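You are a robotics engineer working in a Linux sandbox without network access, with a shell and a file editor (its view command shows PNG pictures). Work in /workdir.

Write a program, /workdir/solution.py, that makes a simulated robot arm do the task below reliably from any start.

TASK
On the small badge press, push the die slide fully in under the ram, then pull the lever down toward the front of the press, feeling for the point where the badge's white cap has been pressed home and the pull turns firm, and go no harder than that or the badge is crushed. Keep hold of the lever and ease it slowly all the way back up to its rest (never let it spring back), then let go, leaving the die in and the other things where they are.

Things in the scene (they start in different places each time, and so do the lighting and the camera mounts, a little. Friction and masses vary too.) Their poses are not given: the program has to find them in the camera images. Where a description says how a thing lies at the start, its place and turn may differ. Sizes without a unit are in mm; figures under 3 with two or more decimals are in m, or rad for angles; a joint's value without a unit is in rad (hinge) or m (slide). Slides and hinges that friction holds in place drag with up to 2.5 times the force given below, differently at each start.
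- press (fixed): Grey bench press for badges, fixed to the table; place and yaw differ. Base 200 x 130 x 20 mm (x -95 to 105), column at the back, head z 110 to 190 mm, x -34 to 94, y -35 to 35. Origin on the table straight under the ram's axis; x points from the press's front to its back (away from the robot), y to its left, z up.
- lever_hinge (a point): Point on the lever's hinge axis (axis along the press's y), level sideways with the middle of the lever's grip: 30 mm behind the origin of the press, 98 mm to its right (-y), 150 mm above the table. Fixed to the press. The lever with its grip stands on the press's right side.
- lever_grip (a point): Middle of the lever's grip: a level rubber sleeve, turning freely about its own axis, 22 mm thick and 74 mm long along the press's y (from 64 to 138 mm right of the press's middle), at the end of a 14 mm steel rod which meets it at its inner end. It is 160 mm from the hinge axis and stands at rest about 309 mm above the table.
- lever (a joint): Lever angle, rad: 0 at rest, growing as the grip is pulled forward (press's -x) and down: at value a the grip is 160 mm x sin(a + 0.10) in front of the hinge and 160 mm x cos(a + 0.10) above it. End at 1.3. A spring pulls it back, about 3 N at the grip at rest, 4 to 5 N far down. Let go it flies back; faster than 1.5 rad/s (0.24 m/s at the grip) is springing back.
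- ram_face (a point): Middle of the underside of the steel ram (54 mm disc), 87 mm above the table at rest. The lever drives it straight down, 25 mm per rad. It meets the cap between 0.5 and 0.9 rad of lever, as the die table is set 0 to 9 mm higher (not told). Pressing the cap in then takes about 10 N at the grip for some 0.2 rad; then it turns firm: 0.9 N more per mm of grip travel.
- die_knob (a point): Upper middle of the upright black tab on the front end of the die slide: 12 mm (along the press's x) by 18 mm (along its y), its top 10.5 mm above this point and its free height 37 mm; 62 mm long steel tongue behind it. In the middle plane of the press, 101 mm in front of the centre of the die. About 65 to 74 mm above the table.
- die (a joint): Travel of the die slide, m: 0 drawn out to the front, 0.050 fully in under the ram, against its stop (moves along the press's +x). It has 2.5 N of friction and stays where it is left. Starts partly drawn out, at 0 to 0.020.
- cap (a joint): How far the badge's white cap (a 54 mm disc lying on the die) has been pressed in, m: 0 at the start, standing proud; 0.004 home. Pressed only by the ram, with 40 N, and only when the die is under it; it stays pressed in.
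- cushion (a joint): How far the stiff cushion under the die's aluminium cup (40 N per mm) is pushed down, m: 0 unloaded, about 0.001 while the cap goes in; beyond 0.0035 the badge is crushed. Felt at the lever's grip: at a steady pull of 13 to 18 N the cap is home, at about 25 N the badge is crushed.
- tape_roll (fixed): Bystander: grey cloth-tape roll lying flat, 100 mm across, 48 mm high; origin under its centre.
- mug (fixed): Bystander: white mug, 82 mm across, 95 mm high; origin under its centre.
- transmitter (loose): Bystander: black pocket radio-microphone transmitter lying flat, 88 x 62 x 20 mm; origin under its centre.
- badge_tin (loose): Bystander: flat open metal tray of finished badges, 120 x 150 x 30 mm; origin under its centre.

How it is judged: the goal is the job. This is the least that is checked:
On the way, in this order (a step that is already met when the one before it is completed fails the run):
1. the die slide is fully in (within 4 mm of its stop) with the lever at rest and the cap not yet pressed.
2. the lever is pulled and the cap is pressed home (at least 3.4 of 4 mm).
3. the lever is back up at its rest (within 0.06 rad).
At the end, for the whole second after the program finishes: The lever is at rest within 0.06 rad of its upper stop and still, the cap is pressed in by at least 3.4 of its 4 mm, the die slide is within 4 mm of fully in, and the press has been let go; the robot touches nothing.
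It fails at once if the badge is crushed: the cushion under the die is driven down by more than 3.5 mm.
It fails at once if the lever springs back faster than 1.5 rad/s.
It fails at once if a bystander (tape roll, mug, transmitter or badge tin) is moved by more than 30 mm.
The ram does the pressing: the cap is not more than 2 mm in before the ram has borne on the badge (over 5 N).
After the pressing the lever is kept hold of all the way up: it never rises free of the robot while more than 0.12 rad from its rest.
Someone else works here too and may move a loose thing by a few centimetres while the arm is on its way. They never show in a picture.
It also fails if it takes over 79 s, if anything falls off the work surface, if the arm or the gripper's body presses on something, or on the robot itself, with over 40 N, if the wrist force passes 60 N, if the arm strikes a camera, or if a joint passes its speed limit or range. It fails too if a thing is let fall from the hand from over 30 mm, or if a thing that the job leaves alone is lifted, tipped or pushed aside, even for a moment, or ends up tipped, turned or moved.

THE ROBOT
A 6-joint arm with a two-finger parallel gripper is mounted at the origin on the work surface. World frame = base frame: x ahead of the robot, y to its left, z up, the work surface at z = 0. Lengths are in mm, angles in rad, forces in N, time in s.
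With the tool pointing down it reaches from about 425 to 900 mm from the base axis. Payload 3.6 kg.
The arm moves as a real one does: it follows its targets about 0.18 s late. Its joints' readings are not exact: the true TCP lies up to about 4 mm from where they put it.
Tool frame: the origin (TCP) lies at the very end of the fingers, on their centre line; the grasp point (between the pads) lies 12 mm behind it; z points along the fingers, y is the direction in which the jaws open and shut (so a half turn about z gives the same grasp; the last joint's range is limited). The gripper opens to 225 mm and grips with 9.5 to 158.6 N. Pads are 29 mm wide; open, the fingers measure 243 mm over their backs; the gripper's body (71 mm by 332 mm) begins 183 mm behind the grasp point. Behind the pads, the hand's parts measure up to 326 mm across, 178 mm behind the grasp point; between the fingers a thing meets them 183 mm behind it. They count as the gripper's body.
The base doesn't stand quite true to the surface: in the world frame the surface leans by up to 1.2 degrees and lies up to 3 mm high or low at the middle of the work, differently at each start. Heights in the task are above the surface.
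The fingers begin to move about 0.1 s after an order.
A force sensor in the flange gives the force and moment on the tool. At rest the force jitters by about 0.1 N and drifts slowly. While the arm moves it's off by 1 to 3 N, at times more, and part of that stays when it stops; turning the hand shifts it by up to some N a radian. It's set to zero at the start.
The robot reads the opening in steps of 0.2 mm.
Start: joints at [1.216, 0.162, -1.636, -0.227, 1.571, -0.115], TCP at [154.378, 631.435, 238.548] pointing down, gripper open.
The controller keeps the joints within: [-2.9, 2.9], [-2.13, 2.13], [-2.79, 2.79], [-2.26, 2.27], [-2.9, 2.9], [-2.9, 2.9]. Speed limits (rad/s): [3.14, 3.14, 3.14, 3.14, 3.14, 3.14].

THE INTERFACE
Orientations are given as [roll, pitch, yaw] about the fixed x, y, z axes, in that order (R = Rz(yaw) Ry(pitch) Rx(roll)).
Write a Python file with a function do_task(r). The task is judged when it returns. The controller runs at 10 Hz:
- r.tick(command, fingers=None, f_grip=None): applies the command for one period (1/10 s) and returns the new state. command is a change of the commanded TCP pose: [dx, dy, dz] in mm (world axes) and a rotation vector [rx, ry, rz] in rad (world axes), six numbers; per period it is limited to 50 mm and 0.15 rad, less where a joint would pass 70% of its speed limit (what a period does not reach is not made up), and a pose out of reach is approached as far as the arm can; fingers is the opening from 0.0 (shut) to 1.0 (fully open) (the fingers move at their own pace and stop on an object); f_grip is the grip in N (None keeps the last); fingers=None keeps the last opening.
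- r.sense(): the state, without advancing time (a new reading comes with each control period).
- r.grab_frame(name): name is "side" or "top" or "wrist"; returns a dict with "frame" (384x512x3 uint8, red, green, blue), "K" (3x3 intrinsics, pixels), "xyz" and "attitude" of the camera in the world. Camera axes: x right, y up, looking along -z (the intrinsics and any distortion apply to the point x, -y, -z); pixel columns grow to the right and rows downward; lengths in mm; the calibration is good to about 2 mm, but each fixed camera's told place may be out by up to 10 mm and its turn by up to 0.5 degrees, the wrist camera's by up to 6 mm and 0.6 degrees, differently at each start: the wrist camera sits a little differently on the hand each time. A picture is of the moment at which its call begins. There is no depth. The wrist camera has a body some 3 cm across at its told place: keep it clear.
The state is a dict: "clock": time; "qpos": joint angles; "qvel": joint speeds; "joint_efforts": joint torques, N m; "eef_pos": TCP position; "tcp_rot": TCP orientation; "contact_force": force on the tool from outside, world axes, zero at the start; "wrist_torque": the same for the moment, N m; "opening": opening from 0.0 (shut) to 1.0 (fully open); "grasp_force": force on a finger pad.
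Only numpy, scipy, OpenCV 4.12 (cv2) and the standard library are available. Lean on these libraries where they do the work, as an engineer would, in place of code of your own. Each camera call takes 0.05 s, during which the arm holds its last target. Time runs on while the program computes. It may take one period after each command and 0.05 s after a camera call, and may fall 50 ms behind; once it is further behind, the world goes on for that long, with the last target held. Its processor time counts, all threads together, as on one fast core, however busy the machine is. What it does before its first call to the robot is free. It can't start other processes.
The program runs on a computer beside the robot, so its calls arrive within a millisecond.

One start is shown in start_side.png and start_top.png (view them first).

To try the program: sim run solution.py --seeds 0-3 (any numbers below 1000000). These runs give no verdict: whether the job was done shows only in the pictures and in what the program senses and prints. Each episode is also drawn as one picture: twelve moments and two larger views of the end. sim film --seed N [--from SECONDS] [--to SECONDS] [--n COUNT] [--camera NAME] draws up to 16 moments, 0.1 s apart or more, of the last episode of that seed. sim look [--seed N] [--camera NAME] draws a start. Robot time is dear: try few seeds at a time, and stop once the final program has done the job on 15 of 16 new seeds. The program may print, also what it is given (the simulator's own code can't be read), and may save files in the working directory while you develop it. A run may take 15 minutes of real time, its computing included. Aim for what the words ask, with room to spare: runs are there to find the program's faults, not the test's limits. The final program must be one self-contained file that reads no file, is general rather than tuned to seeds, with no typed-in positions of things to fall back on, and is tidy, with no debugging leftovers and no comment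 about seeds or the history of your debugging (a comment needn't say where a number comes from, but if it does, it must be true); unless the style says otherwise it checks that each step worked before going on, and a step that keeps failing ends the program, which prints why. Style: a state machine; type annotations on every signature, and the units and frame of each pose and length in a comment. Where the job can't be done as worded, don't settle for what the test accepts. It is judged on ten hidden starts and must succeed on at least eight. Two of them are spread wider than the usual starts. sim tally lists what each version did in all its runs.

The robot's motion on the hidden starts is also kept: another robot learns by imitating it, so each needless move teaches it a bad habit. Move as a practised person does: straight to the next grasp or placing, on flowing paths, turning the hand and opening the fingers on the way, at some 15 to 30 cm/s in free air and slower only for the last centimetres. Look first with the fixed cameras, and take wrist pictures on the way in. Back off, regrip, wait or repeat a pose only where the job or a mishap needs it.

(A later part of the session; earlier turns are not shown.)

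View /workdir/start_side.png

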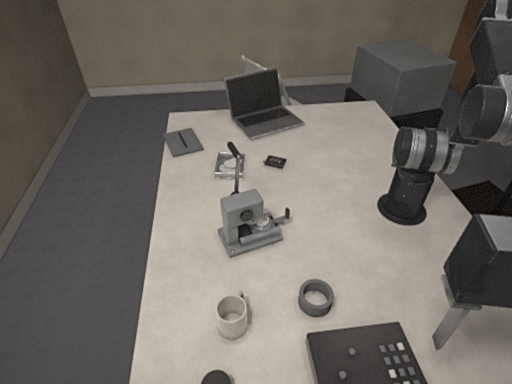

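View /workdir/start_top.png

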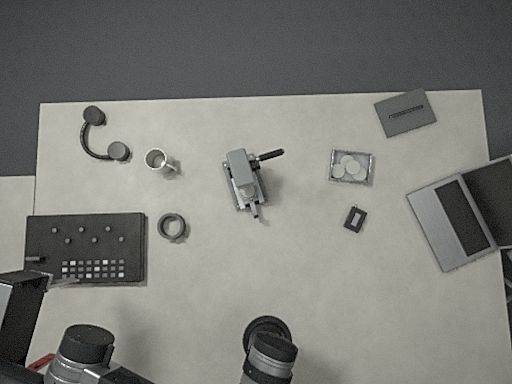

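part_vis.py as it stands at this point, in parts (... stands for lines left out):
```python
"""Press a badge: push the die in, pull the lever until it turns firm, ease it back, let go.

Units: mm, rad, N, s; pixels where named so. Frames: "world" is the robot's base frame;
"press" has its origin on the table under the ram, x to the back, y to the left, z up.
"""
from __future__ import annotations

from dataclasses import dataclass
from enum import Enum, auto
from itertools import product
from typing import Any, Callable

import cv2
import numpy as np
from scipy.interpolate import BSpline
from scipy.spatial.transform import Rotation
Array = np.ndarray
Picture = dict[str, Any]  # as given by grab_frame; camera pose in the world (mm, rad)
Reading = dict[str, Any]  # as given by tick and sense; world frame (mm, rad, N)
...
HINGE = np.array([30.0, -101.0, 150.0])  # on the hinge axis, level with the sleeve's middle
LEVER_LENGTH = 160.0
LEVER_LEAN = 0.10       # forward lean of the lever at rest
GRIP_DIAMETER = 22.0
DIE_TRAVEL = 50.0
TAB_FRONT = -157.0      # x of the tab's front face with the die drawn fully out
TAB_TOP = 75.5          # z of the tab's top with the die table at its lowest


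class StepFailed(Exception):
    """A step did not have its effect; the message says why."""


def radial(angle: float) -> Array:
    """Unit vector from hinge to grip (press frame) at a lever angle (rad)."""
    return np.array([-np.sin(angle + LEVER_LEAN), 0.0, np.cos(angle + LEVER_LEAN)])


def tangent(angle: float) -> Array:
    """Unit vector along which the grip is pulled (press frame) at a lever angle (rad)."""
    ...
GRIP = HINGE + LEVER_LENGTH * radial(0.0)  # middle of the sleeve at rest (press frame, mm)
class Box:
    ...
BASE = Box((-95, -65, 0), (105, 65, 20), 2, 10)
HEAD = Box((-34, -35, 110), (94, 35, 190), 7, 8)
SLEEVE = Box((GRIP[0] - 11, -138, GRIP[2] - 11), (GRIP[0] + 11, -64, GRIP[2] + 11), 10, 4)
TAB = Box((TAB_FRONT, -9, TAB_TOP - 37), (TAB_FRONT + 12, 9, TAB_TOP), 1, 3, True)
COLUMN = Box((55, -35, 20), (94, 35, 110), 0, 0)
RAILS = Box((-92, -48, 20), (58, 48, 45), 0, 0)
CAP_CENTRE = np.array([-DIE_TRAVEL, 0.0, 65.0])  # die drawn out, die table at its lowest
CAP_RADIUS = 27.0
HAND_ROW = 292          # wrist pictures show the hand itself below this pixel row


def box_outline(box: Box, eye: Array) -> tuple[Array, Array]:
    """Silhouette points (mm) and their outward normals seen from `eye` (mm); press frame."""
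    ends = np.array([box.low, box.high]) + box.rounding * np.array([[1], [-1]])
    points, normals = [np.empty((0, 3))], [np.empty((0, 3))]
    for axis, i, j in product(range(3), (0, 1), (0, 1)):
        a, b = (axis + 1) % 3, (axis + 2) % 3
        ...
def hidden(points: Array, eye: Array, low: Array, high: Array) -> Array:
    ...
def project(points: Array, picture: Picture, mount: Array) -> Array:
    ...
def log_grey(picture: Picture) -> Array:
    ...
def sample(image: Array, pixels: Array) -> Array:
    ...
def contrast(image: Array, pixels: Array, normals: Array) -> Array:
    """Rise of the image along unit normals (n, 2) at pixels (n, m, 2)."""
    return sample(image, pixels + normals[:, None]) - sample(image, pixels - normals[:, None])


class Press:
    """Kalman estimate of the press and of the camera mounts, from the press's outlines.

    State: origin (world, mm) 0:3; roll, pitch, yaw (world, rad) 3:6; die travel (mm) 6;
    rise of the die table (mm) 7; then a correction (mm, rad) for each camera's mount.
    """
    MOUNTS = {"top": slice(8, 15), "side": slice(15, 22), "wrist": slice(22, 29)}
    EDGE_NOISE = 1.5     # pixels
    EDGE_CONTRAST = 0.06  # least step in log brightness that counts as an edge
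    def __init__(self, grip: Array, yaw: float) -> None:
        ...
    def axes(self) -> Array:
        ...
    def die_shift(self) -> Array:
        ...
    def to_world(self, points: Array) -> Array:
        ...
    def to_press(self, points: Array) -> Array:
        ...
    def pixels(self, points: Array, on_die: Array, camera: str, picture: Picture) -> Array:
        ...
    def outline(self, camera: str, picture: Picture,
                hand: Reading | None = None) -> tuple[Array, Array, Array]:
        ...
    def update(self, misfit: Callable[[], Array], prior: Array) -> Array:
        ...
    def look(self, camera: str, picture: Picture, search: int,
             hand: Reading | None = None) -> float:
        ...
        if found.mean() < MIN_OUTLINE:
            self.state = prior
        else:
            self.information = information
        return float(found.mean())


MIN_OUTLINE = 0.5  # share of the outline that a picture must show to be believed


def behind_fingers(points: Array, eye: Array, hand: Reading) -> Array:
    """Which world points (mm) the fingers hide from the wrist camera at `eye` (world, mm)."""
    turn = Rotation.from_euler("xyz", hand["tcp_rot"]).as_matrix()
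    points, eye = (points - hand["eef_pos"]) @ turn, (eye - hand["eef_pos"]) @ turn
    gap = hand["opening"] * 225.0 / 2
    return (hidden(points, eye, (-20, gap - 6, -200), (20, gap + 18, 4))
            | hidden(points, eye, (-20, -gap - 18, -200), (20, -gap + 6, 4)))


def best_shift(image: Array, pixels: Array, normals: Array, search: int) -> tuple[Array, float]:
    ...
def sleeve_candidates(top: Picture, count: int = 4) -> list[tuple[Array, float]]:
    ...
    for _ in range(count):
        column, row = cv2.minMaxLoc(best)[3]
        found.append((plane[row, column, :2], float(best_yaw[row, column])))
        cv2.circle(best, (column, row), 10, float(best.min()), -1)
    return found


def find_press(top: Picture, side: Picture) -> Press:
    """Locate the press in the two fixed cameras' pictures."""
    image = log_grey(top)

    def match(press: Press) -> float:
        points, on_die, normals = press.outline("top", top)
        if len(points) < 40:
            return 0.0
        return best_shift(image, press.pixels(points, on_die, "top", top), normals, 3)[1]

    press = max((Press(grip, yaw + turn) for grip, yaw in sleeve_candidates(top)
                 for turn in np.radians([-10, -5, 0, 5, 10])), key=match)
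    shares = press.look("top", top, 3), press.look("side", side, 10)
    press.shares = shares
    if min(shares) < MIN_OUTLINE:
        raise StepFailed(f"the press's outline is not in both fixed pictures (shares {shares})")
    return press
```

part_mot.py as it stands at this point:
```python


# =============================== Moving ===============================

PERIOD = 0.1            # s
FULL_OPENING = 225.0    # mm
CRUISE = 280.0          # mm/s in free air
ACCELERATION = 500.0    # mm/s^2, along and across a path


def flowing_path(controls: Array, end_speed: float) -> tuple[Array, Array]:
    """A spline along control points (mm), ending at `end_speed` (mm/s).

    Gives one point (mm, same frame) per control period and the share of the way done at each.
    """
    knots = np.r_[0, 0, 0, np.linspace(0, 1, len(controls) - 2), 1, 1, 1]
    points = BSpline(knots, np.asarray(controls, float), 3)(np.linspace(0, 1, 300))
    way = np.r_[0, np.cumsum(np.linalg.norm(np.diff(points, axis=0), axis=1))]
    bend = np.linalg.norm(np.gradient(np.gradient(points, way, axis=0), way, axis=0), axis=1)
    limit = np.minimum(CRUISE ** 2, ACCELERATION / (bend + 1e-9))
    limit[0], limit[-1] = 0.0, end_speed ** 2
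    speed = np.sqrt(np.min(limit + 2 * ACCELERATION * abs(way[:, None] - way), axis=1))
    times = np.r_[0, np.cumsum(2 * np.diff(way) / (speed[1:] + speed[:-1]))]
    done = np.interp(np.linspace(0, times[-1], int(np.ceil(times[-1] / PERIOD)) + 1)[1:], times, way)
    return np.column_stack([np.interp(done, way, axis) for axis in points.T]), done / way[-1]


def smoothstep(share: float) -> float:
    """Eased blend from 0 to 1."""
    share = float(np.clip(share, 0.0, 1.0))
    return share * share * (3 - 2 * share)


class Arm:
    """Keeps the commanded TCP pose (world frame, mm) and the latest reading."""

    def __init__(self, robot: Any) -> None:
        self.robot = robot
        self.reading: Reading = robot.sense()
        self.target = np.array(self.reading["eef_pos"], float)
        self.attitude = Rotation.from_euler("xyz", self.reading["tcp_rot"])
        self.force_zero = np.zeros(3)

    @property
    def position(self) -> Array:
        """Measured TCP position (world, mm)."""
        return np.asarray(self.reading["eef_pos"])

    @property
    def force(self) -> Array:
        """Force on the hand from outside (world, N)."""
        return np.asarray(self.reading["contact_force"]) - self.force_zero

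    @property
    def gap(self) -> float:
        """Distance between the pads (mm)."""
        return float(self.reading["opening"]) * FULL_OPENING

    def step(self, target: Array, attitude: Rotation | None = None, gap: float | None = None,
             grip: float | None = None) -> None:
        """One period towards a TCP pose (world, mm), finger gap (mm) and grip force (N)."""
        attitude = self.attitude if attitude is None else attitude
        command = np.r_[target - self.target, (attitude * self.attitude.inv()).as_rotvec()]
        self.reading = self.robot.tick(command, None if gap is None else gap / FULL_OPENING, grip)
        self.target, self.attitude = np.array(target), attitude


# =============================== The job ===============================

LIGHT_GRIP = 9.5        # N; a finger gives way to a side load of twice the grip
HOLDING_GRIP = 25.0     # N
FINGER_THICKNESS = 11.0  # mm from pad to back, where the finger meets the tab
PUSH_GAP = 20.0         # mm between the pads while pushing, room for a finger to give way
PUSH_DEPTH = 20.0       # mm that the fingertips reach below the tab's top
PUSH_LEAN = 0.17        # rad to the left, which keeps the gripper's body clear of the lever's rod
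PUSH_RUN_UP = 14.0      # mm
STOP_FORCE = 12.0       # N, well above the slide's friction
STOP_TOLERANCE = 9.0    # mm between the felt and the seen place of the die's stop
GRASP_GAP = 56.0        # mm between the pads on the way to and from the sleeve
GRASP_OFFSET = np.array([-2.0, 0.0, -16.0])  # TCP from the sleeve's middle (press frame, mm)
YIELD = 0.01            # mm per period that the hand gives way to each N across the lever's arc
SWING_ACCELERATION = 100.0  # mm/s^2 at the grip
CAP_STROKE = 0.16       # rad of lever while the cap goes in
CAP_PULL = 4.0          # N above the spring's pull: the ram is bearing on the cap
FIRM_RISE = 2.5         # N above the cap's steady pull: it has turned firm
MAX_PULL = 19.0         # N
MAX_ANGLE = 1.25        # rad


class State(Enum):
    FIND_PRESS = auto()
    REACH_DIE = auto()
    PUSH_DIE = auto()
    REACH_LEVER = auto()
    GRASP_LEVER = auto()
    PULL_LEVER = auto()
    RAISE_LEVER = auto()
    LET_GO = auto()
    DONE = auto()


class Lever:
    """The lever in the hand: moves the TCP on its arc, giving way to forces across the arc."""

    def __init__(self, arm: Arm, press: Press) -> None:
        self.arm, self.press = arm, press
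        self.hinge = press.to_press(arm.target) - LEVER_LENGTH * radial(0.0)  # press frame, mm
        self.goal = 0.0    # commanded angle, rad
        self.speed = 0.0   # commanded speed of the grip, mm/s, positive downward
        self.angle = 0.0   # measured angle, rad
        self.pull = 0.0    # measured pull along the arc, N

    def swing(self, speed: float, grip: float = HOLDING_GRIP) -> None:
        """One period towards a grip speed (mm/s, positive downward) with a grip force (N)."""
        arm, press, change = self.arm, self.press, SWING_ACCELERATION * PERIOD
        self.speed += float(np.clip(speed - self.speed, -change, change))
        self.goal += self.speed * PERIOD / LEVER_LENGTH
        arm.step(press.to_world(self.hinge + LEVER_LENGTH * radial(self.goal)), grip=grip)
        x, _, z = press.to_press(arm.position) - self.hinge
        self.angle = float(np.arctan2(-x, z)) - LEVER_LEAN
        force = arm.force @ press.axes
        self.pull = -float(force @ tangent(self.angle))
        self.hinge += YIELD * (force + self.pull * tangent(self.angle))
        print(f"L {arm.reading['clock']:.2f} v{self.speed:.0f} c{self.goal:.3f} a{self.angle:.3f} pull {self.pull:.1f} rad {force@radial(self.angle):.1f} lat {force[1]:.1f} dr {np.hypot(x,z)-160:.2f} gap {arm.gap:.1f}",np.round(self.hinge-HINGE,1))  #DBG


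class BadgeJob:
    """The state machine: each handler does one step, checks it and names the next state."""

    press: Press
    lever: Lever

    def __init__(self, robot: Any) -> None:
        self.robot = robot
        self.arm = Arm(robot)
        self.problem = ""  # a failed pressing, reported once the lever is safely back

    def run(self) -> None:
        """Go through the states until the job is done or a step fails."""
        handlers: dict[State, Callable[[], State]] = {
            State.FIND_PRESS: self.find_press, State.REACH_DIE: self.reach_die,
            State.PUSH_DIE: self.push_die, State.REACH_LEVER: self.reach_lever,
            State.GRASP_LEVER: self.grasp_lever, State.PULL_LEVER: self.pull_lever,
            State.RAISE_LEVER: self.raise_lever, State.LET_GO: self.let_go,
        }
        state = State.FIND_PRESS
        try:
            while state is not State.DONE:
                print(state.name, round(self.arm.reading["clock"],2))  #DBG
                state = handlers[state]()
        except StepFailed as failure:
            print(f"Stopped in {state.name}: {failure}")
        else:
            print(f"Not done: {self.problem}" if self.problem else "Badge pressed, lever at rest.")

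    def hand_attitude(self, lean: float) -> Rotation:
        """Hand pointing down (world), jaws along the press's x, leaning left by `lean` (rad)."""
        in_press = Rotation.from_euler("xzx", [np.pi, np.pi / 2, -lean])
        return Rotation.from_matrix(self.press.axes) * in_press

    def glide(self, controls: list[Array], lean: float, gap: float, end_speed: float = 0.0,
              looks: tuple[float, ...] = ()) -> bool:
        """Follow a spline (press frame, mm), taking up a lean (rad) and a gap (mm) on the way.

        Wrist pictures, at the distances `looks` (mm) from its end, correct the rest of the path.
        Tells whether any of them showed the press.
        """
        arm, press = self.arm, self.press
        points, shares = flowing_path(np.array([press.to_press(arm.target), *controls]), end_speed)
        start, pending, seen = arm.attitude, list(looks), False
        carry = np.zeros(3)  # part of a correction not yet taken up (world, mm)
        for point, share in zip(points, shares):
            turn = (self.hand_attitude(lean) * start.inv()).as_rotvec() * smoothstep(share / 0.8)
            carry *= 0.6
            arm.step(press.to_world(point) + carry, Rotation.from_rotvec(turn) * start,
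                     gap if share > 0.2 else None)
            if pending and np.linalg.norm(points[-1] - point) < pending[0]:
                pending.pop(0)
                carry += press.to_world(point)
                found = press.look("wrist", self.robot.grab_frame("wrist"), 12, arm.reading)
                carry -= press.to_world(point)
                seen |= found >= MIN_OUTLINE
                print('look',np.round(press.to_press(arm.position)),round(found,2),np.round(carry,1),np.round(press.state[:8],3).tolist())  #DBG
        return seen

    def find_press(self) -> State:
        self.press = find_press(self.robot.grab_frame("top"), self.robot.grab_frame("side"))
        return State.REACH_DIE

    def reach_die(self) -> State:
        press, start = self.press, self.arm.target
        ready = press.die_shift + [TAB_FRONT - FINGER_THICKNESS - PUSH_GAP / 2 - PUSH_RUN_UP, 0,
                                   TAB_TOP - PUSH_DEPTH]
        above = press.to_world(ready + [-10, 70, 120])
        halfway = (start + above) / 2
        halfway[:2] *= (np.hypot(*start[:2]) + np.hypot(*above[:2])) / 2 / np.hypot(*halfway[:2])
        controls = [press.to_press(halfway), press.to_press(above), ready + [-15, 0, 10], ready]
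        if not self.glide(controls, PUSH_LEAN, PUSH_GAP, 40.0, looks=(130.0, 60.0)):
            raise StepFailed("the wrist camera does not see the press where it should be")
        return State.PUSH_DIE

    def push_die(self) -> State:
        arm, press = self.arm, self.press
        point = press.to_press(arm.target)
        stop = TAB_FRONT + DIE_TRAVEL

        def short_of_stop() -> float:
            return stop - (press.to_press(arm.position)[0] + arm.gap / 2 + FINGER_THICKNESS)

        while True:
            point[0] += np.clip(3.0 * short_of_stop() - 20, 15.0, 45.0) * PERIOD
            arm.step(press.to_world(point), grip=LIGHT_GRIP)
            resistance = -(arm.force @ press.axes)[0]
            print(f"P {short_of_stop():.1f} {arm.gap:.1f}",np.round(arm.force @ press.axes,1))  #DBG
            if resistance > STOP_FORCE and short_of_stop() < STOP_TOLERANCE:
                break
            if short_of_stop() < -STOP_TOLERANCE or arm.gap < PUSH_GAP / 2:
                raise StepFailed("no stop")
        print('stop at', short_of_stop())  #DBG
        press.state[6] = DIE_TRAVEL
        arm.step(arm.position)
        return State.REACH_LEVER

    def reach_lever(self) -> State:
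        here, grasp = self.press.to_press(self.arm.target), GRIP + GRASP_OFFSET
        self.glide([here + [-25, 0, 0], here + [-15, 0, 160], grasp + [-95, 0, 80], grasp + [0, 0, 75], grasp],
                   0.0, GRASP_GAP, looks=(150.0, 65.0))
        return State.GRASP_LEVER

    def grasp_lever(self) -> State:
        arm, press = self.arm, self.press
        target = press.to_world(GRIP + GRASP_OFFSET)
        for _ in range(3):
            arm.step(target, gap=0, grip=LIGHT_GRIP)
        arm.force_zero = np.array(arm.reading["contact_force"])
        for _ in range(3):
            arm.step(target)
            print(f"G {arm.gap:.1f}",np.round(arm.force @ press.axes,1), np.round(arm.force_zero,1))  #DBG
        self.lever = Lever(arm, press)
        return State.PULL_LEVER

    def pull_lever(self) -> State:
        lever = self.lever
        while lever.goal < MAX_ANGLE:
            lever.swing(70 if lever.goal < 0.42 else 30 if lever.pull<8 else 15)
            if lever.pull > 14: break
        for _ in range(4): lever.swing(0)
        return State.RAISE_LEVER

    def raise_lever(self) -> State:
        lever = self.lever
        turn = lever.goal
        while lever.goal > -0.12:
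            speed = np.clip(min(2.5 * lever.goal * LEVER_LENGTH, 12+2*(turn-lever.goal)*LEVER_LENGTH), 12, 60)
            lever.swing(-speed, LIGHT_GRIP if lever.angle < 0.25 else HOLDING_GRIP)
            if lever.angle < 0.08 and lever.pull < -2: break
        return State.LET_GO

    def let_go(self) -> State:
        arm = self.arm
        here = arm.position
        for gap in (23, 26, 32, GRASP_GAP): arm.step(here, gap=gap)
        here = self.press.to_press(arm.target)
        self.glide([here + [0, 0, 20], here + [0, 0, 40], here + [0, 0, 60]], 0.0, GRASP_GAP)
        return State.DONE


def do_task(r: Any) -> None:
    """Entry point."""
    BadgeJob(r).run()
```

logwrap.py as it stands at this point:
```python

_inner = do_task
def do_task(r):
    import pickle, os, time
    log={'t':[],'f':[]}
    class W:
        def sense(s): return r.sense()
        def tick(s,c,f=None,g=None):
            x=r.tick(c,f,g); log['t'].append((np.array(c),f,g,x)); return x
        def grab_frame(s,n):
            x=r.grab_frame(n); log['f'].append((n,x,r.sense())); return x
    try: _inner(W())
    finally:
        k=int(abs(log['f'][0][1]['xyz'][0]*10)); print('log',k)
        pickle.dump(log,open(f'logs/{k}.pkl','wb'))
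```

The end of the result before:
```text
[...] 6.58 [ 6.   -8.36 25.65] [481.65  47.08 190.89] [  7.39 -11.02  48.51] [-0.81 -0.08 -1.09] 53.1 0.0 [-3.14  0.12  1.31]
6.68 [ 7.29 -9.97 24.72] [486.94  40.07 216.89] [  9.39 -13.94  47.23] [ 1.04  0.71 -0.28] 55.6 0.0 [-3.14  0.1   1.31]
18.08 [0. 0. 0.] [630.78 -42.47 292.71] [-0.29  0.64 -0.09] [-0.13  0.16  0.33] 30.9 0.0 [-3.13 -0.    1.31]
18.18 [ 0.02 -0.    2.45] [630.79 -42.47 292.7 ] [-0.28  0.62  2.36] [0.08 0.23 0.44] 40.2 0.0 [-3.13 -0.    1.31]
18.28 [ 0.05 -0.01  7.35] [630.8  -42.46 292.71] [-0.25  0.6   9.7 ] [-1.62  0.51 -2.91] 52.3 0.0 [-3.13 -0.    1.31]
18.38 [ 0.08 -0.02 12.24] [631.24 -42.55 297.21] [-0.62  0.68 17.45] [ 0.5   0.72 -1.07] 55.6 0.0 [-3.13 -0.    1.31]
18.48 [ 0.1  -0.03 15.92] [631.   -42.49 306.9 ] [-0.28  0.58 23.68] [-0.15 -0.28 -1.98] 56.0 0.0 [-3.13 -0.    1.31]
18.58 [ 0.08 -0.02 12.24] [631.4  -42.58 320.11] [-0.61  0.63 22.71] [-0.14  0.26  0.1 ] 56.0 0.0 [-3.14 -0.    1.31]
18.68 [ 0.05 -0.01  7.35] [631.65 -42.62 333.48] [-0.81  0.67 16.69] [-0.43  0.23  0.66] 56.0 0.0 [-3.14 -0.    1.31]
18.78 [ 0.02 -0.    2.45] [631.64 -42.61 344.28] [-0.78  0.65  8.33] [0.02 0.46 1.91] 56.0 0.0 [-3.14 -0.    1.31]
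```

```bash
cd /workdir; python3 - <<'E'
v=open('part_vis.py').read()
v=v.replace('''

MIN_OUTLINE = 0.5  # share of the outline that a picture must show to be believed
''','''
    def touch(self, point: Array, x: float) -> None:
        """Take in that a world point (mm) was felt to lie at `x` in the press frame (mm)."""
        self.information = self.update(
            lambda: (self.to_press(point)[:1] - x) / self.TOUCH_NOISE, self.state)
''')
v=v.replace('''below this pixel row
''','''below this pixel row
MIN_OUTLINE = 0.5       # share of the outline that a picture must show to be believed
''')
v=v.replace('''    EDGE_NOISE = 1.5     # pixels
''','''    TOUCH_NOISE = 1.2     # mm
    EDGE_NOISE = 1.5      # pixels
''')
v=v.replace('''def find_press(top: Picture, side: Picture) -> Press:
    """Locate the press in the two fixed cameras' pictures."""''','''def locate_press(top: Picture, side: Picture) -> Press | None:
    """The press, if its outline is found in both fixed cameras' pictures."""''')
v=v[:v.index("    shares = press.look")]+'''    found = min(press.look("top", top, 3), press.look("side", side, 10))
    print('fixed',round(found,2))  #DBG
    return press if found >= MIN_OUTLINE else None
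'''
v=v.replace('''

class StepFailed(Exception):
    """A step did not have its effect; the message says why."""
''','''
# ---- The robot ----
PERIOD = 0.1            # s
FULL_OPENING = 225.0    # mm
''').replace('* 225.0 / 2','* FULL_OPENING / 2')
open('part_vis.py','w').write(v)
s=open('part_mot.py').read()
s=s.replace('''PERIOD = 0.1            # s
FULL_OPENING = 225.0    # mm
''','')
s=s[:s.index("# =============================== The job")]+'''# =============================== The job ===============================

ATTEMPTS = 3
LIGHT_GRIP = 9.5        # N; the fingers give way to a side load of twice their grip
HOLDING_GRIP = 21.0     # N

PUSH_GAP = 20.0         # mm between the pads while pushing: room for a finger to give way
FINGER_THICKNESS = 9.5  # mm from a finger's pad to its back, which meets the tab
PUSH_DEPTH = 20.0       # mm that the fingertips reach below the tab's top
PUSH_LEAN = 0.17        # rad to the left, which keeps the gripper's body clear of the lever's rod
PUSH_RUN_UP = 15.0      # mm
STOP_FORCE = 14.0       # N, well above the slide's friction
STOP_TOLERANCE = 10.0   # mm between the felt and the seen place of the die's stop

GRASP_GAP = 56.0        # mm between the pads on the way to and from the sleeve
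GRASP = GRIP + [-3.0, 0.0, -16.0]  # TCP (press frame, mm); forward, to spare the lever's stop
YIELD = 0.016           # mm per period that the hand gives way to each N across the lever's arc
SWING_ACCELERATION = 100.0  # mm/s^2 at the grip
FREE_ANGLE = 0.42       # rad of lever within which the ram cannot meet the cap
CAP_PULL = 4.0          # N above the spring's pull: the ram is bearing on the cap
CAP_STROKE = 0.18       # rad from there until the cap is home
MAX_STROKE = 0.25       # rad from there, still short of crushing the badge
FIRM_RISE = 2.2         # N above the pull that drives the cap: it has turned firm
MAX_PULL = 18.0         # N
MAX_ANGLE = 1.25        # rad
REST_PUSH = 4.0         # N against the upper stop


class StepFailed(Exception):
    """A step did not have its effect; the message says why."""


class State(Enum):
    FIND_PRESS = auto()
    REACH_DIE = auto()
    PUSH_DIE = auto()
    REACH_LEVER = auto()
    GRASP_LEVER = auto()
    PULL_LEVER = auto()
    RAISE_LEVER = auto()
    LET_GO = auto()
    DONE = auto()


class Lever:
    """The lever in the hand: moves the TCP on its arc, giving way to forces across the arc."""

    def __init__(self, arm: Arm, press: Press) -> None:
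        self.arm, self.press = arm, press
        # Centre of the TCP's arc (press frame, mm). Angles count from where the lever was grasped.
        self.centre = press.to_press(arm.target) - LEVER_LENGTH * radial(0.0)
        self.goal = 0.0    # commanded angle, rad
        self.speed = 0.0   # commanded speed of the grip, mm/s, positive downward
        self.angle = 0.0   # measured angle, rad
        self.pull = 0.0    # measured pull along the arc, N

    def swing(self, speed: float, grip: float = HOLDING_GRIP) -> None:
        """One period towards a speed of the grip (mm/s, positive downward), gripping (N)."""
        arm, press, change = self.arm, self.press, SWING_ACCELERATION * PERIOD
        self.speed += float(np.clip(speed - self.speed, -change, change))
        self.goal += self.speed * PERIOD / LEVER_LENGTH
        arm.step(press.to_world(self.centre + LEVER_LENGTH * radial(self.goal)), grip=grip)
        if arm.gap < GRIP_DIAMETER / 2:
            raise StepFailed("the lever has slipped out of the fingers")
        x, _, z = press.to_press(arm.position) - self.centre
        self.angle = float(np.arctan2(-x, z)) - LEVER_LEAN
        force = arm.force @ press.axes
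        self.pull = -float(force @ tangent(self.angle))
        self.centre += YIELD * (force + self.pull * tangent(self.angle))
        LOG.append((arm.reading['clock'],self.speed,self.goal,self.angle,self.pull,force@radial(self.angle),force[1],arm.gap,*(self.centre-HINGE)))  #DBG


class PullFeel:
    """Reads the pull on the lever: light on the spring, steady while the cap goes in, then firm."""

    def __init__(self) -> None:
        self.history: list[tuple[float, float]] = []  # lever angle (rad), pull (N)
        self.cap_met: float | None = None             # lever angle (rad) where the ram took hold

    def level(self, low: float, high: float) -> float:
        """Median pull (N) between two lever angles (rad)."""
        return float(np.median([pull for angle, pull in self.history if low <= angle <= high]))

    def add(self, angle: float, pull: float) -> None:
        """Take in the pull (N) at a lever angle (rad)."""
        if angle > FREE_ANGLE:
            threshold = self.level(0.1, FREE_ANGLE) + CAP_PULL
            if pull < threshold:
                self.cap_met = None
            elif self.cap_met is None:
                last_angle, last_pull = self.history[-1]
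                self.cap_met = float(np.interp(threshold, [last_pull, pull], [last_angle, angle]))
        self.history.append((angle, pull))

    def stroke(self, angle: float) -> float:
        """How far a lever angle (rad) lies past the ram's meeting the cap (rad)."""
        return 0.0 if self.cap_met is None else angle - self.cap_met

    def is_firm(self) -> bool:
        """Whether the cap has had its whole stroke and the pull has risen above the steady one."""
        angle, pull = self.history[-1]
        if self.cap_met is None or self.stroke(angle) < CAP_STROKE:
            return False
        return pull > self.level(self.cap_met + 0.05, self.cap_met + 0.15) + FIRM_RISE


class BadgeJob:
    """The state machine: each handler does one step, checks it and names the next state."""

    press: Press
    lever: Lever

    def __init__(self, robot: Any) -> None:
        self.robot = robot
        self.arm = Arm(robot)
        self.failures: Counter[State] = Counter()
        self.pull_fault = ""  # reported once the lever is safely back at rest

    def run(self) -> None:
        """Go through the states until the job is done or a step keeps failing."""
        handlers: dict[State, Callable[[], State]] = {
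            State.FIND_PRESS: self.find_press, State.REACH_DIE: self.reach_die,
            State.PUSH_DIE: self.push_die, State.REACH_LEVER: self.reach_lever,
            State.GRASP_LEVER: self.grasp_lever, State.PULL_LEVER: self.pull_lever,
            State.RAISE_LEVER: self.raise_lever, State.LET_GO: self.let_go,
        }
        state = State.FIND_PRESS
        try:
            while state is not State.DONE:
                state = handlers[state]()
        except StepFailed as failure:
            print(f"Stopped in {state.name}: {failure}")
        else:
            print("Done: die in, cap pressed home, lever back at rest.")

    def note_failure(self, state: State, why: str) -> None:
        """Count a failed attempt at a step; the last one ends the job."""
        self.failures[state] += 1
        if self.failures[state] >= ATTEMPTS:
            raise StepFailed(why)
        print(f"Trying {state.name} again: {why}")

    def hand_attitude(self, lean: float) -> Rotation:
        """Hand pointing down (world), jaws along the press's x, leaning left by `lean` (rad)."""
        in_press = Rotation.from_euler("xzx", [np.pi, np.pi / 2, -lean])
        return Rotation.from_matrix(self.press.axes) * in_press

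    def wrist_look(self, search: int) -> bool:
        """Refine the press from a wrist picture, up to `search` pixels off; tells if it was seen."""
        picture = self.robot.grab_frame("wrist")
        old=self.press.to_world(self.press.to_press(self.arm.position)); loc=self.press.to_press(old)  #DBG
        found = self.press.look("wrist", picture, search, self.arm.reading)
        print('look',np.round(loc),round(found,2),np.round(self.press.to_world(loc)-old,1))  #DBG
        return found >= MIN_OUTLINE

    def glide(self, controls: list[Array], lean: float, gap: float, end_speed: float = 0.0,
              looks: tuple[float, ...] = ()) -> bool:
        """Follow a spline (press frame, mm), taking up a lean (rad) and a gap (mm) on the way.

        Wrist pictures, at the distances `looks` (mm) from its end, correct the rest of the path.
        Tells whether any of them showed the press.
        """
        arm, press = self.arm, self.press
        points, shares = flowing_path(np.array([press.to_press(arm.target), *controls]), end_speed)
        start, pending, seen = arm.attitude, list(looks), False
        carry = np.zeros(3)  # part of a correction not yet taken up (world, mm)
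        for point, share in zip(points, shares):
            turn = (self.hand_attitude(lean) * start.inv()).as_rotvec() * smoothstep(share / 0.8)
            carry *= 0.5
            arm.step(press.to_world(point) + carry, Rotation.from_rotvec(turn) * start,
                     gap if share > 0.2 else None, LIGHT_GRIP)
            if pending and np.linalg.norm(points[-1] - point) < pending[0]:
                pending.pop(0)
                seen |= self.wrist_look(12)
                carry = arm.target - press.to_world(point)
        return seen

    def release(self) -> None:
        """Open the fingers and lift them clear of the sleeve."""
        arm = self.arm
        here = arm.position
        for _ in range(10):
            arm.step(here, gap=GRASP_GAP)
            if arm.gap > GRIP_DIAMETER + 8:
                break
        else:
            raise StepFailed("the fingers do not open")
        lift = [self.press.to_press(here) + [0, 0, height] for height in (20, 40, 60)]
        self.glide(lift, 0.0, GRASP_GAP)

    def find_press(self) -> State:
        """Locate the press with the fixed cameras."""
        press = locate_press(self.robot.grab_frame("top"), self.robot.grab_frame("side"))
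        if press is None:
            self.note_failure(State.FIND_PRESS, "the fixed cameras do not show the press")
            return State.FIND_PRESS
        self.press = press
        return State.REACH_DIE

    def reach_die(self) -> State:
        """Swing round the robot's base and come down in front of the die's tab."""
        press, start = self.press, self.arm.target
        stand_off = PUSH_GAP / 2 + FINGER_THICKNESS + PUSH_RUN_UP
        ready = press.die_shift + [TAB_FRONT - stand_off, 0, TAB_TOP - PUSH_DEPTH]  # press, mm
        above = press.to_world(ready + [-10, 70, 120])                              # world, mm
        halfway = (start + above) / 2                                               # world, mm
        halfway[:2] *= (np.hypot(*start[:2]) + np.hypot(*above[:2])) / 2 / np.hypot(*halfway[:2])
        controls = [press.to_press(halfway), press.to_press(above), ready + [-15, 0, 10], ready]
        seen = self.glide(controls, PUSH_LEAN, PUSH_GAP, 40.0, looks=(130.0, 60.0))
        while not seen:
            self.note_failure(State.REACH_DIE, "the wrist camera does not show the press")
            seen = self.wrist_look(25)
        return State.PUSH_DIE

    def push_die(self) -> State:
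        """Push the tab with the back of a finger until the slide's stop is felt."""
        arm, press = self.arm, self.press
        stop = TAB_FRONT + DIE_TRAVEL       # x of the tab's front when fully in (press, mm)
        point = press.to_press(arm.target)  # commanded TCP (press, mm)
        while point[0] < stop:
            finger = arm.position + press.axes[:, 0] * (arm.gap / 2 + FINGER_THICKNESS)  # world, mm
            to_go = stop - press.to_press(finger)[0]
            firm = -arm.force @ press.axes[:, 0] > STOP_FORCE
            if firm and abs(to_go) < STOP_TOLERANCE:
                print('stop at', round(to_go,1), np.round(arm.force@press.axes,1), round(arm.gap,1), 'die0',round(press.state[6],1),'h',round(press.state[7],1),'pose',np.round(press.state[:2]),round(np.degrees(press.state[5])))  #DBG
                press.touch(finger, stop)
                press.state[6] = DIE_TRAVEL
                arm.step(arm.position)
                return State.REACH_LEVER
            if firm and arm.gap < PUSH_GAP - 3:
                press.state[6] = max(DIE_TRAVEL - to_go, 0.0)
                break
            point[0] += np.clip(3.0 * to_go - 20.0, 15.0, 45.0) * PERIOD
            arm.step(press.to_world(point))
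        away = [point + offset for offset in ([-40, 0, 0], [-60, 30, 110], [-60, 170, 150])]
        self.glide(away, PUSH_LEAN, PUSH_GAP)
        self.note_failure(State.PUSH_DIE, "the die's stop was not felt where it should be")
        return State.REACH_DIE

    def reach_lever(self) -> State:
        """Rise in front of the press and come down astride the sleeve."""
        here = self.press.to_press(self.arm.target)
        controls = [here + [-25, 0, 0], here + [-15, 0, 160],
                    GRASP + [-85, 0, 75], GRASP + [0, 0, 75], GRASP + [0, 0, 25], GRASP]
        self.glide(controls, 0.0, GRASP_GAP, looks=(150.0, 70.0))
        return State.GRASP_LEVER

    def grasp_lever(self) -> State:
        """Close on the sleeve, taring the force while the fingers are still free."""
        arm = self.arm
        target, free = self.press.to_world(GRASP), [arm.reading["contact_force"]]
        for _ in range(12):
            last_gap = arm.gap
            arm.step(target, gap=0.0)
            if arm.gap > GRASP_GAP - 15:
                free.append(arm.reading["contact_force"])
            elif last_gap - arm.gap < 2.0:
                break
        arm.force_zero = np.median(free, axis=0)
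        print('grasp',round(arm.gap,1),np.round(arm.force@self.press.axes,1),np.round(arm.force_zero,1),np.round(self.press.to_press(arm.position)-GRASP,1))  #DBG
        if abs(arm.gap - GRIP_DIAMETER) < 5.0 and arm.reading["grasp_force"] > LIGHT_GRIP / 2:
            self.lever = Lever(arm, self.press)
            return State.PULL_LEVER
        why = f"the fingers closed to {arm.gap:.0f} mm, not on the sleeve"
        self.release()
        self.note_failure(State.GRASP_LEVER, why)
        self.glide([GRASP + [0, 0, height] for height in (40, 20, 0)], 0.0, GRASP_GAP, looks=(99.0,))
        return State.GRASP_LEVER

    def pull_lever(self) -> State:
        """Pull down, slower as the cap nears home, until the pull turns firm."""
        lever, feel = self.lever, PullFeel()
        while True:
            nearly_home = feel.stroke(lever.goal) > 0.12 or lever.pull > MAX_PULL - 5.0
            lever.swing(70.0 if lever.goal < FREE_ANGLE else 13.0 if nearly_home else 35.0)
            feel.add(lever.angle, lever.pull)
            if feel.is_firm():
                print('firm',round(feel.cap_met,3),'stroke',round(feel.stroke(lever.angle),3),'spring',round(feel.level(.1,.42),1),'plateau',round(feel.level(feel.cap_met+.05,feel.cap_met+.15),1))  #DBG
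                break
            if (lever.pull > MAX_PULL or feel.stroke(lever.angle) > MAX_STROKE
                    or lever.goal > MAX_ANGLE):
                self.pull_fault = (f"the cap was not felt to go home (gave up at "
                                   f"{lever.pull:.1f} N, {lever.angle:.2f} rad)")
                break
        while lever.speed > 0.0:
            lever.swing(0.0)
        return State.RAISE_LEVER

    def raise_lever(self) -> State:
        """Ease the lever up until its upper stop is felt."""
        lever = self.lever
        while lever.goal > -0.12:
            speed = float(np.clip(2.5 * lever.goal * LEVER_LENGTH, 13.0, 60.0))
            lever.swing(-speed, LIGHT_GRIP if lever.angle < 0.25 else HOLDING_GRIP)
            if lever.angle < 0.06 and lever.pull < -REST_PUSH:
                print('rest',np.round(self.press.to_press(self.arm.position)-GRIP,1),round(lever.angle,3))  #DBG
                return State.LET_GO
        raise StepFailed("the lever's upper stop was not felt; keeping hold of it")

    def let_go(self) -> State:
        """Leave the lever at its rest."""
        self.release()
        if self.pull_fault:
            raise StepFailed(self.pull_fault)
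        return State.DONE


def do_task(r: Any) -> None:
    """Press one badge with the robot `r`."""
    BadgeJob(r).run()
'''
open('part_mot.py','w').write(s)
v=open('part_vis.py').read().replace("from dataclasses","from collections import Counter\nfrom dataclasses");open('part_vis.py','w').write(v)
w=open('logwrap.py').read().replace("_inner = do_task","LOG=[]\n_inner = do_task").replace("        pickle.dump(log","        log['L']=A=np.array(LOG)\n        if len(A): print('maxpull %.1f maxang %.3f rad %.0f..%.0f lat %.0f maxgap %.1f'%(A[A[:,3]>.3,4].max(),A[:,3].max(),A[:,5].min(),A[:,5].max(),abs(A[:,6]).max(),A[:,7].max()))\n        pickle.dump(log")
open('logwrap.py','w').write(w)
E
cat > mk.sh <<'E'
cat part_vis.py part_mot.py logwrap.py > dev.py; cat part_vis.py part_mot.py | grep -v '#DBG' > solution.py
E
sh mk.sh; sim run dev.py --seeds 1-4
```

```text
seed 1: ran (18.38 s, 0.18 s of it while the program computed)
  peaks (forces smoothed over 0.04 s; joint_speed as a share of its limit): {'wrist_N': 29.67, 'joint_speed': 0.31}
  printed:
    fixed 0.83
    look [-190.  121.  151.] 0.74 [-0.9 -3.6  0.8]
    look [-189.   70.  128.] 0.82 [0.2 0.4 0.3]
    stop at -2.5 [-17.3   5.1  12.1] 18.7 die0 10.4 h 2.3 pose [619.   8.] 12
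    look [-127.  -21.  215.] 0.82 [ 0.1  0.3 -0.5]
    look [ -24. -101.  363.] 0.81 [1.1 0.2 0. ]
    grasp 21.6 [ 1.5 -0.1  4.1] [ 1.8  2.2 -0.4] [0.8 0.  1.5]
    firm 0.592 stroke 0.213 spring 3.2 plateau 11.1
    rest [  0.7  -0.2 -14.3] -0.019
    Done: die in, cap pressed home, lever back at rest.
    log 4109
    maxpull 15.3 maxang 0.817 rad -27..32 lat 12 maxgap 21.6
seed 2: ran (19.35 s, 0.15 s of it while the program computed)
  peaks (forces smoothed over 0.04 s; joint_speed as a share of its limit): {'wrist_N': 30.17, 'joint_speed': 0.31}
  printed:
    fixed 0.83
    look [-210.  143.  157.] 0.76 [-6.5 -3.6 -0.1]
    look [-197.   69.  126.] 0.83 [0.  1.3 1.5]
    stop at 5.7 [-19.2   1.5   6.2] 17.0 die0 6.1 h -1.3 pose [615.  19.] 4
    look [-126.  -24.  212.] 0.73 [ 0.9 -2.3 -1.1]
    look [ -24. -102.  363.] 0.71 [-0.   0.1 -0.6]
    grasp 21.6 [-0.1 -0.2  4.8] [-0.1  0.4 -0.5] [ 0.6 -0.   1.4]
    firm 0.842 stroke 0.216 spring 3.9 plateau 12.3
    rest [ -2.2  -0.2 -14.6] 0.004
    Done: die in, cap pressed home, lever back at rest.
    log 3989
    maxpull 16.5 maxang 1.071 rad -27..33 lat 13 maxgap 21.6
seed 3: ran (19.06 s, 0.26 s of it while the program computed)
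  peaks (forces smoothed over 0.04 s; joint_speed as a share of its limit): {'wrist_N': 32.61, 'joint_speed': 0.25}
  printed:
    fixed 0.84
    look [-244.  129.  157.] 0.81 [-4.2  5.9  0.4]
    look [-205.   61.  127.] 0.78 [0.3 0.4 0.7]
    stop at -0.7 [-20.3   2.5  20.1] 19.9 die0 16.3 h 1.4 pose [663. -55.] -19
    look [-130.  -23.  212.] 0.61 [ 0.6 -1.  -0.1]
    look [ -26. -100.  362.] 0.69 [ 0.2 -0.5 -3.1]
    grasp 21.6 [-8.6  1.   7.9] [ 0.3 -0.2 -0.7] [-0.   0.3  1. ]
    firm 0.741 stroke 0.214 spring 3.1 plateau 11.4
    rest [ -3.1   0.5 -15. ] 0.011
    Done: die in, cap pressed home, lever back at rest.
    log 3894
    maxpull 15.7 maxang 0.967 rad -31..30 lat 8 maxgap 21.6
seed 4: ran (17.79 s, 0.19 s of it while the program computed)
  peaks (forces smoothed over 0.04 s; joint_speed as a share of its limit): {'wrist_N': 28.31, 'joint_speed': 0.28}
  printed:
    fixed 0.79
    look [-223.  135.  163.] 0.69 [-0.9  5.5  1.2]
    look [-199.   62.  128.] 0.72 [ 0.2 -0.2  0.5]
    stop at -0.3 [-18.8   0.7  11.1] 19.1 die0 15.6 h 5.4 pose [586.  41.] -8
    look [-124.  -23.  217.] 0.66 [0.4 1.2 0.3]
    look [ -21. -102.  365.] 0.78 [ 1.6 -2.1 -3.9]
    grasp 21.6 [ 1.1 -0.6  4.5] [ 1.1  0.2 -0.4] [0.9 0.1 1.6]
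    firm 0.602 stroke 0.202 spring 3.2 plateau 10.8
    rest [  0.7   0.3 -14. ] -0.019
    Done: die in, cap pressed home, lever back at rest.
    log 4064
    maxpull 14.4 maxang 0.816 rad -20..29 lat 9 maxgap 21.6
seed 1 drawn, picture: /workdir/pics/film_21_1.png
seed 2 drawn, picture: /workdir/pics/film_21_2.png
seed 3 drawn, picture: /workdir/pics/film_21_3.png
seed 4 drawn, picture: /workdir/pics/film_21_4.png
4 run
```

```bash
cd /workdir; cat > pl.py <<'E'
import pickle,sys,numpy as np,cv2
rows=[]
for k in sys.argv[1:]:
    L=pickle.load(open(f'logs/{k}.pkl','rb'));A=L['L'];im=np.full((300,1500,3),255,np.uint8)
    for v in range(-40,41,10): cv2.line(im,(0,150-int(v*3.5)),(1500,150-int(v*3.5)),(220,)*3 if v else (150,)*3)
    for col,c,sc in((4,(0,0,255),1),(5,(255,0,0),1),(6,(0,160,0),1),(3,(0,0,0),30)):
        cv2.polylines(im,[np.c_[(A[:,0]-A[0,0])*80,150-A[:,col]*sc*3.5].astype(np.int32)],False,c,1,cv2.LINE_AA)
    cv2.polylines(im,[np.c_[950+A[:,3]*450,290-A[:,4]*14].astype(np.int32)],False,(0,0,255),1,cv2.LINE_AA)
    rows.append(im);print(k,'min gap',min(s['opening']*225 for *_,s in L['t']))
cv2.imwrite('z.png',np.vstack(rows))
E
python3 pl.py 4109 3989 3894 4064; sim film --seed 2 --from 3 --to 10 --n 16 --camera side
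```

View /workdir/z.png

View /workdir/pics/film_21_2.png

```text
4109 min gap 16.608334074535268
3989 min gap 14.290892110646626
3894 min gap 18.15329538379436
4064 min gap 16.80145423819265
picture: /workdir/pics/part_0_2.png
```

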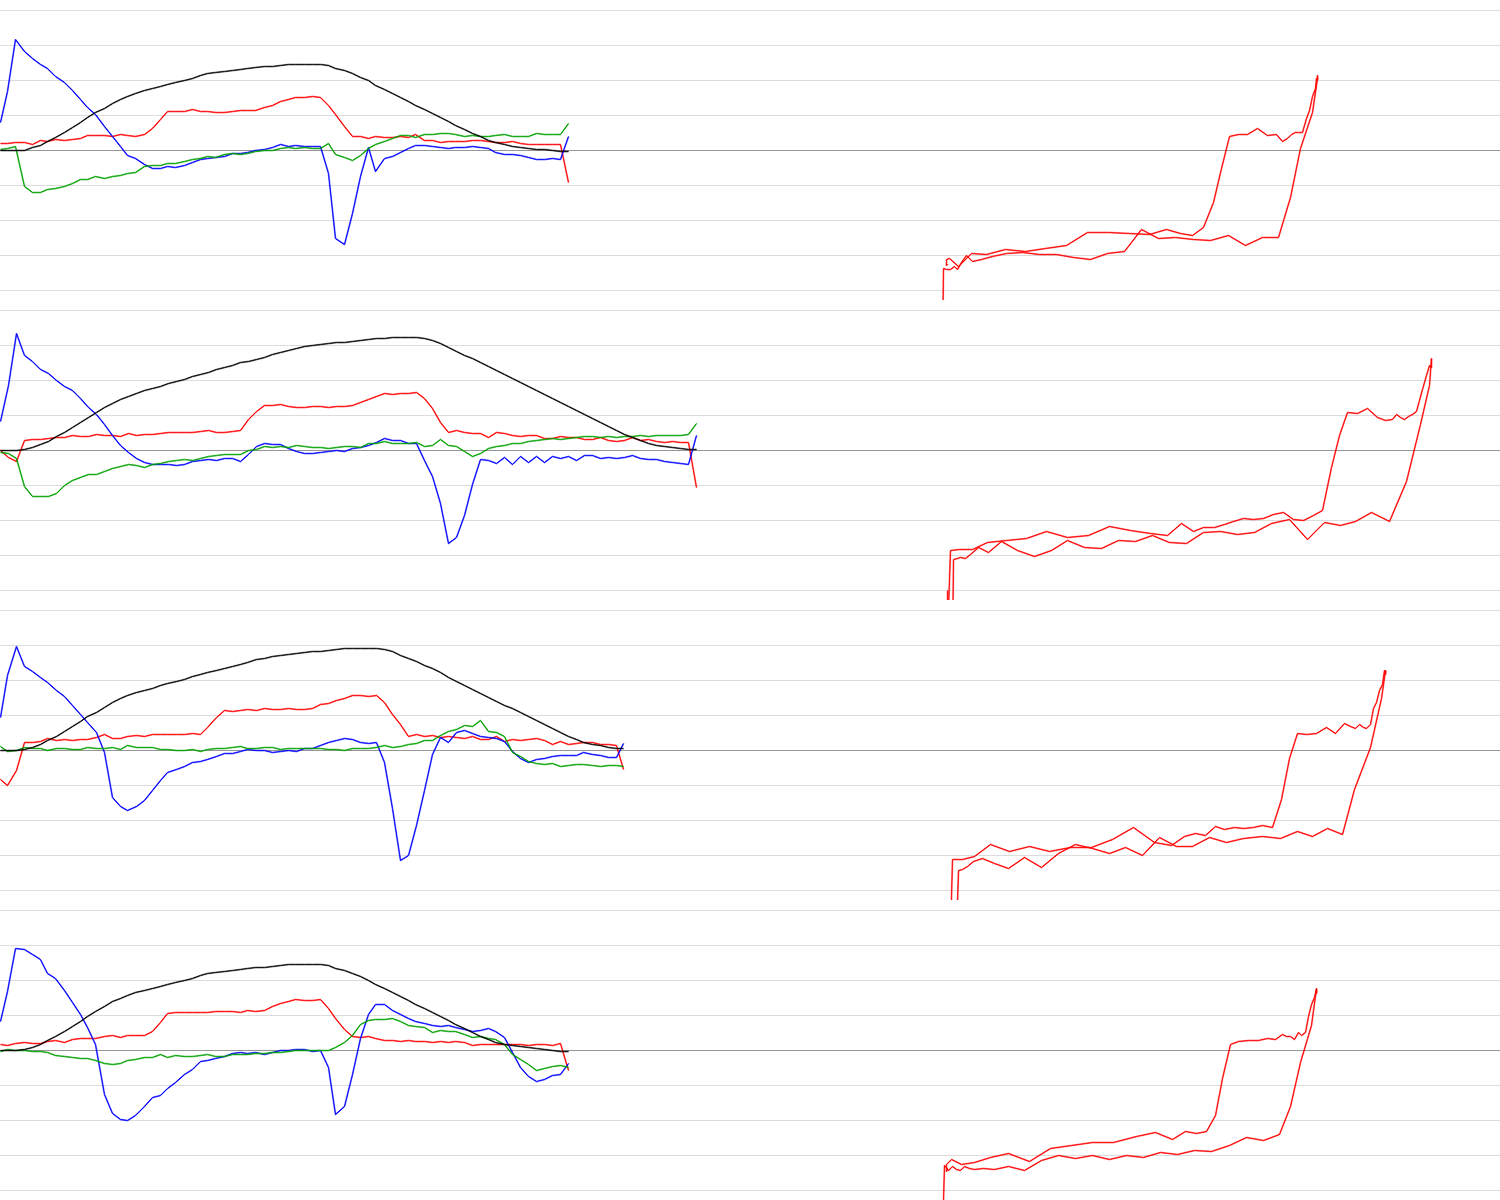

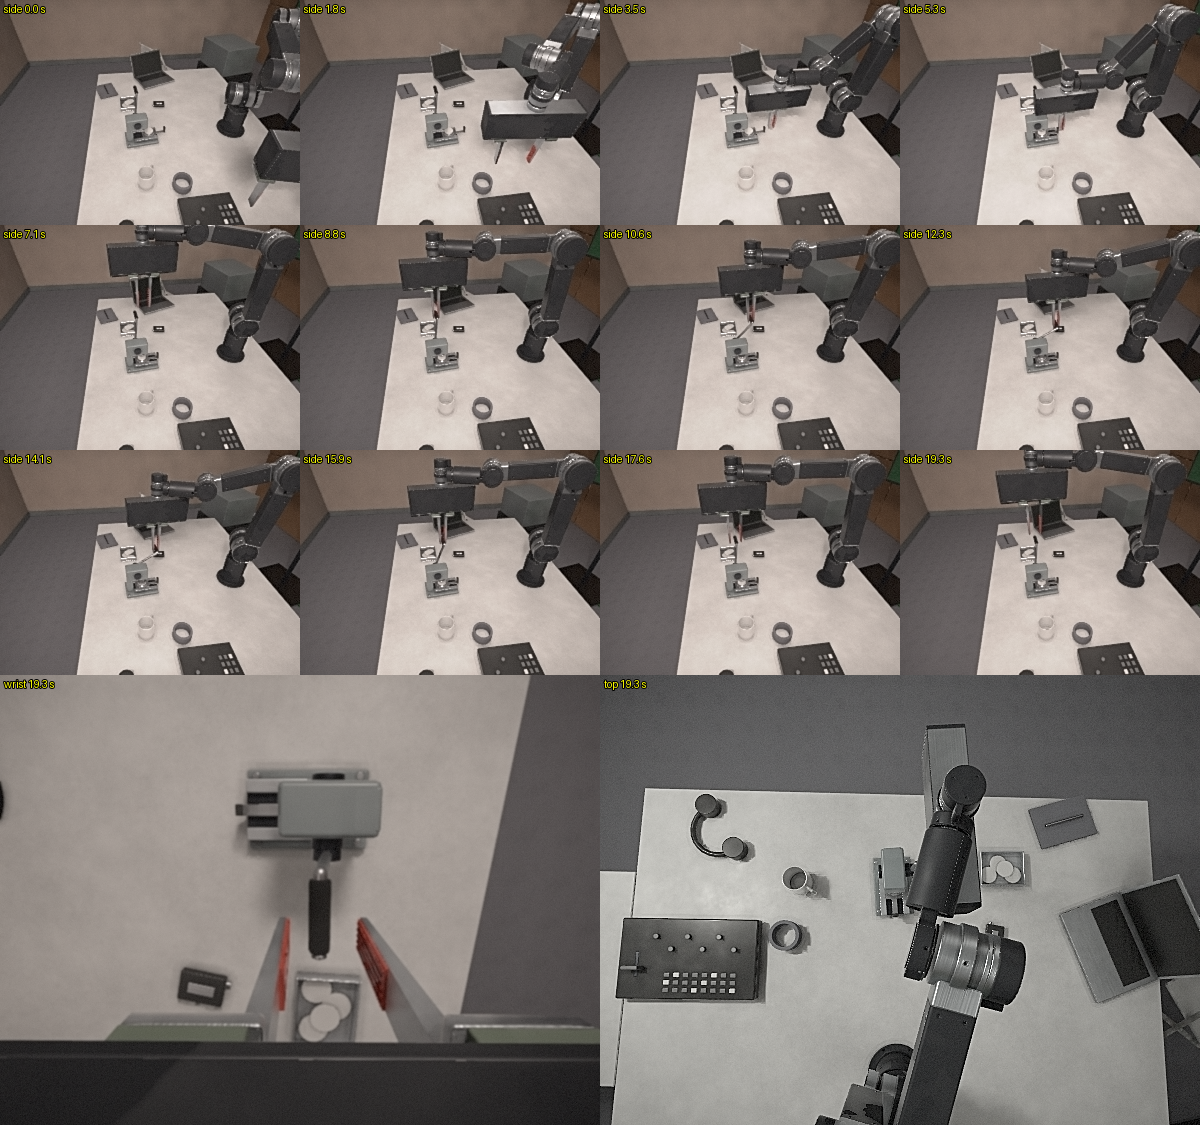

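```bash
cd /workdir; python3 - <<'E'
s=open('part_mot.py').read()
s=s.replace("self.centre = press.to_press(arm.target)","self.centre = press.to_press(arm.position)")
s=s.replace("PUSH_GAP = 20.0","PUSH_GAP = 26.0").replace("STOP_TOLERANCE = 10.0","STOP_TOLERANCE = 14.0").replace("3.0 * to_go - 20.0","3.0 * to_go - 25.0").replace("MAX_STROKE = 0.25","MAX_STROKE = 0.24").replace("MAX_PULL = 18.0","SLOW_PULL = 13.5        # N; above this the lever is only crept down\nMAX_PULL = 20.0").replace("MAX_PULL - 5.0","SLOW_PULL")
open('part_mot.py','w').write(s)
E
sh mk.sh; (cat solution.py; cat <<'E'
def do_task(r):
    a=Arm(r)
    def go(c,lean):
        p,sh=flowing_path(np.array([a.target,*c]),0);st=a.attitude;g=Rotation.from_euler("xzx",[np.pi,np.pi/2,-lean])
        for q,s in zip(p,sh): a.step(q,Rotation.from_rotvec((g*st.inv()).as_rotvec()*smoothstep(s))*st,26)
        for _ in range(5):a.step(a.target)
        print(a.target.round(),(a.position-a.target).round(1),a.force.round(1),a.reading['qpos'].round(2))
    go([[350,400,220],[380,100,200],[380,0,55]],.17)
    go([[370,0,55],[360,0,55],[350,0,55]],.17)
    go([[340,0,55],[330,0,55],[325,0,55]],.17)
    go([[380,0,300],[500,0,450],[790,-150,375]],0)
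E
) > probe3.py; sim run probe3.py --seeds 7
```

```text
seed 7: ran (10.6 s)
  peaks (forces smoothed over 0.04 s; joint_speed as a share of its limit): {'wrist_N': 2.74, 'joint_speed': 0.28}
  printed:
    [380.   0.  55.] [0.4 0.5 1. ] [-0.7  0.9 -0.1] [-0.02 -0.2  -2.64 -0.88  1.4  -1.6 ]
    [350.   0.  55.] [0.2 0.3 0.5] [0.1 1.  0. ] [-0.03 -0.3  -2.7  -0.83  1.4  -1.6 ]
    [325.   0.  55.] [0.1 0.1 0.5] [ 0.1  0.9 -0.4] [-0.03 -0.4  -2.74 -0.77  1.4  -1.6 ]
    [ 790. -150.  375.] [-0.3  0.2  1. ] [-0.9  0.6  0.4] [-0.28  0.59 -0.6   0.38  1.57 -1.85]
seed 7 drawn, picture: /workdir/pics/film_22_7.png
1 run
```

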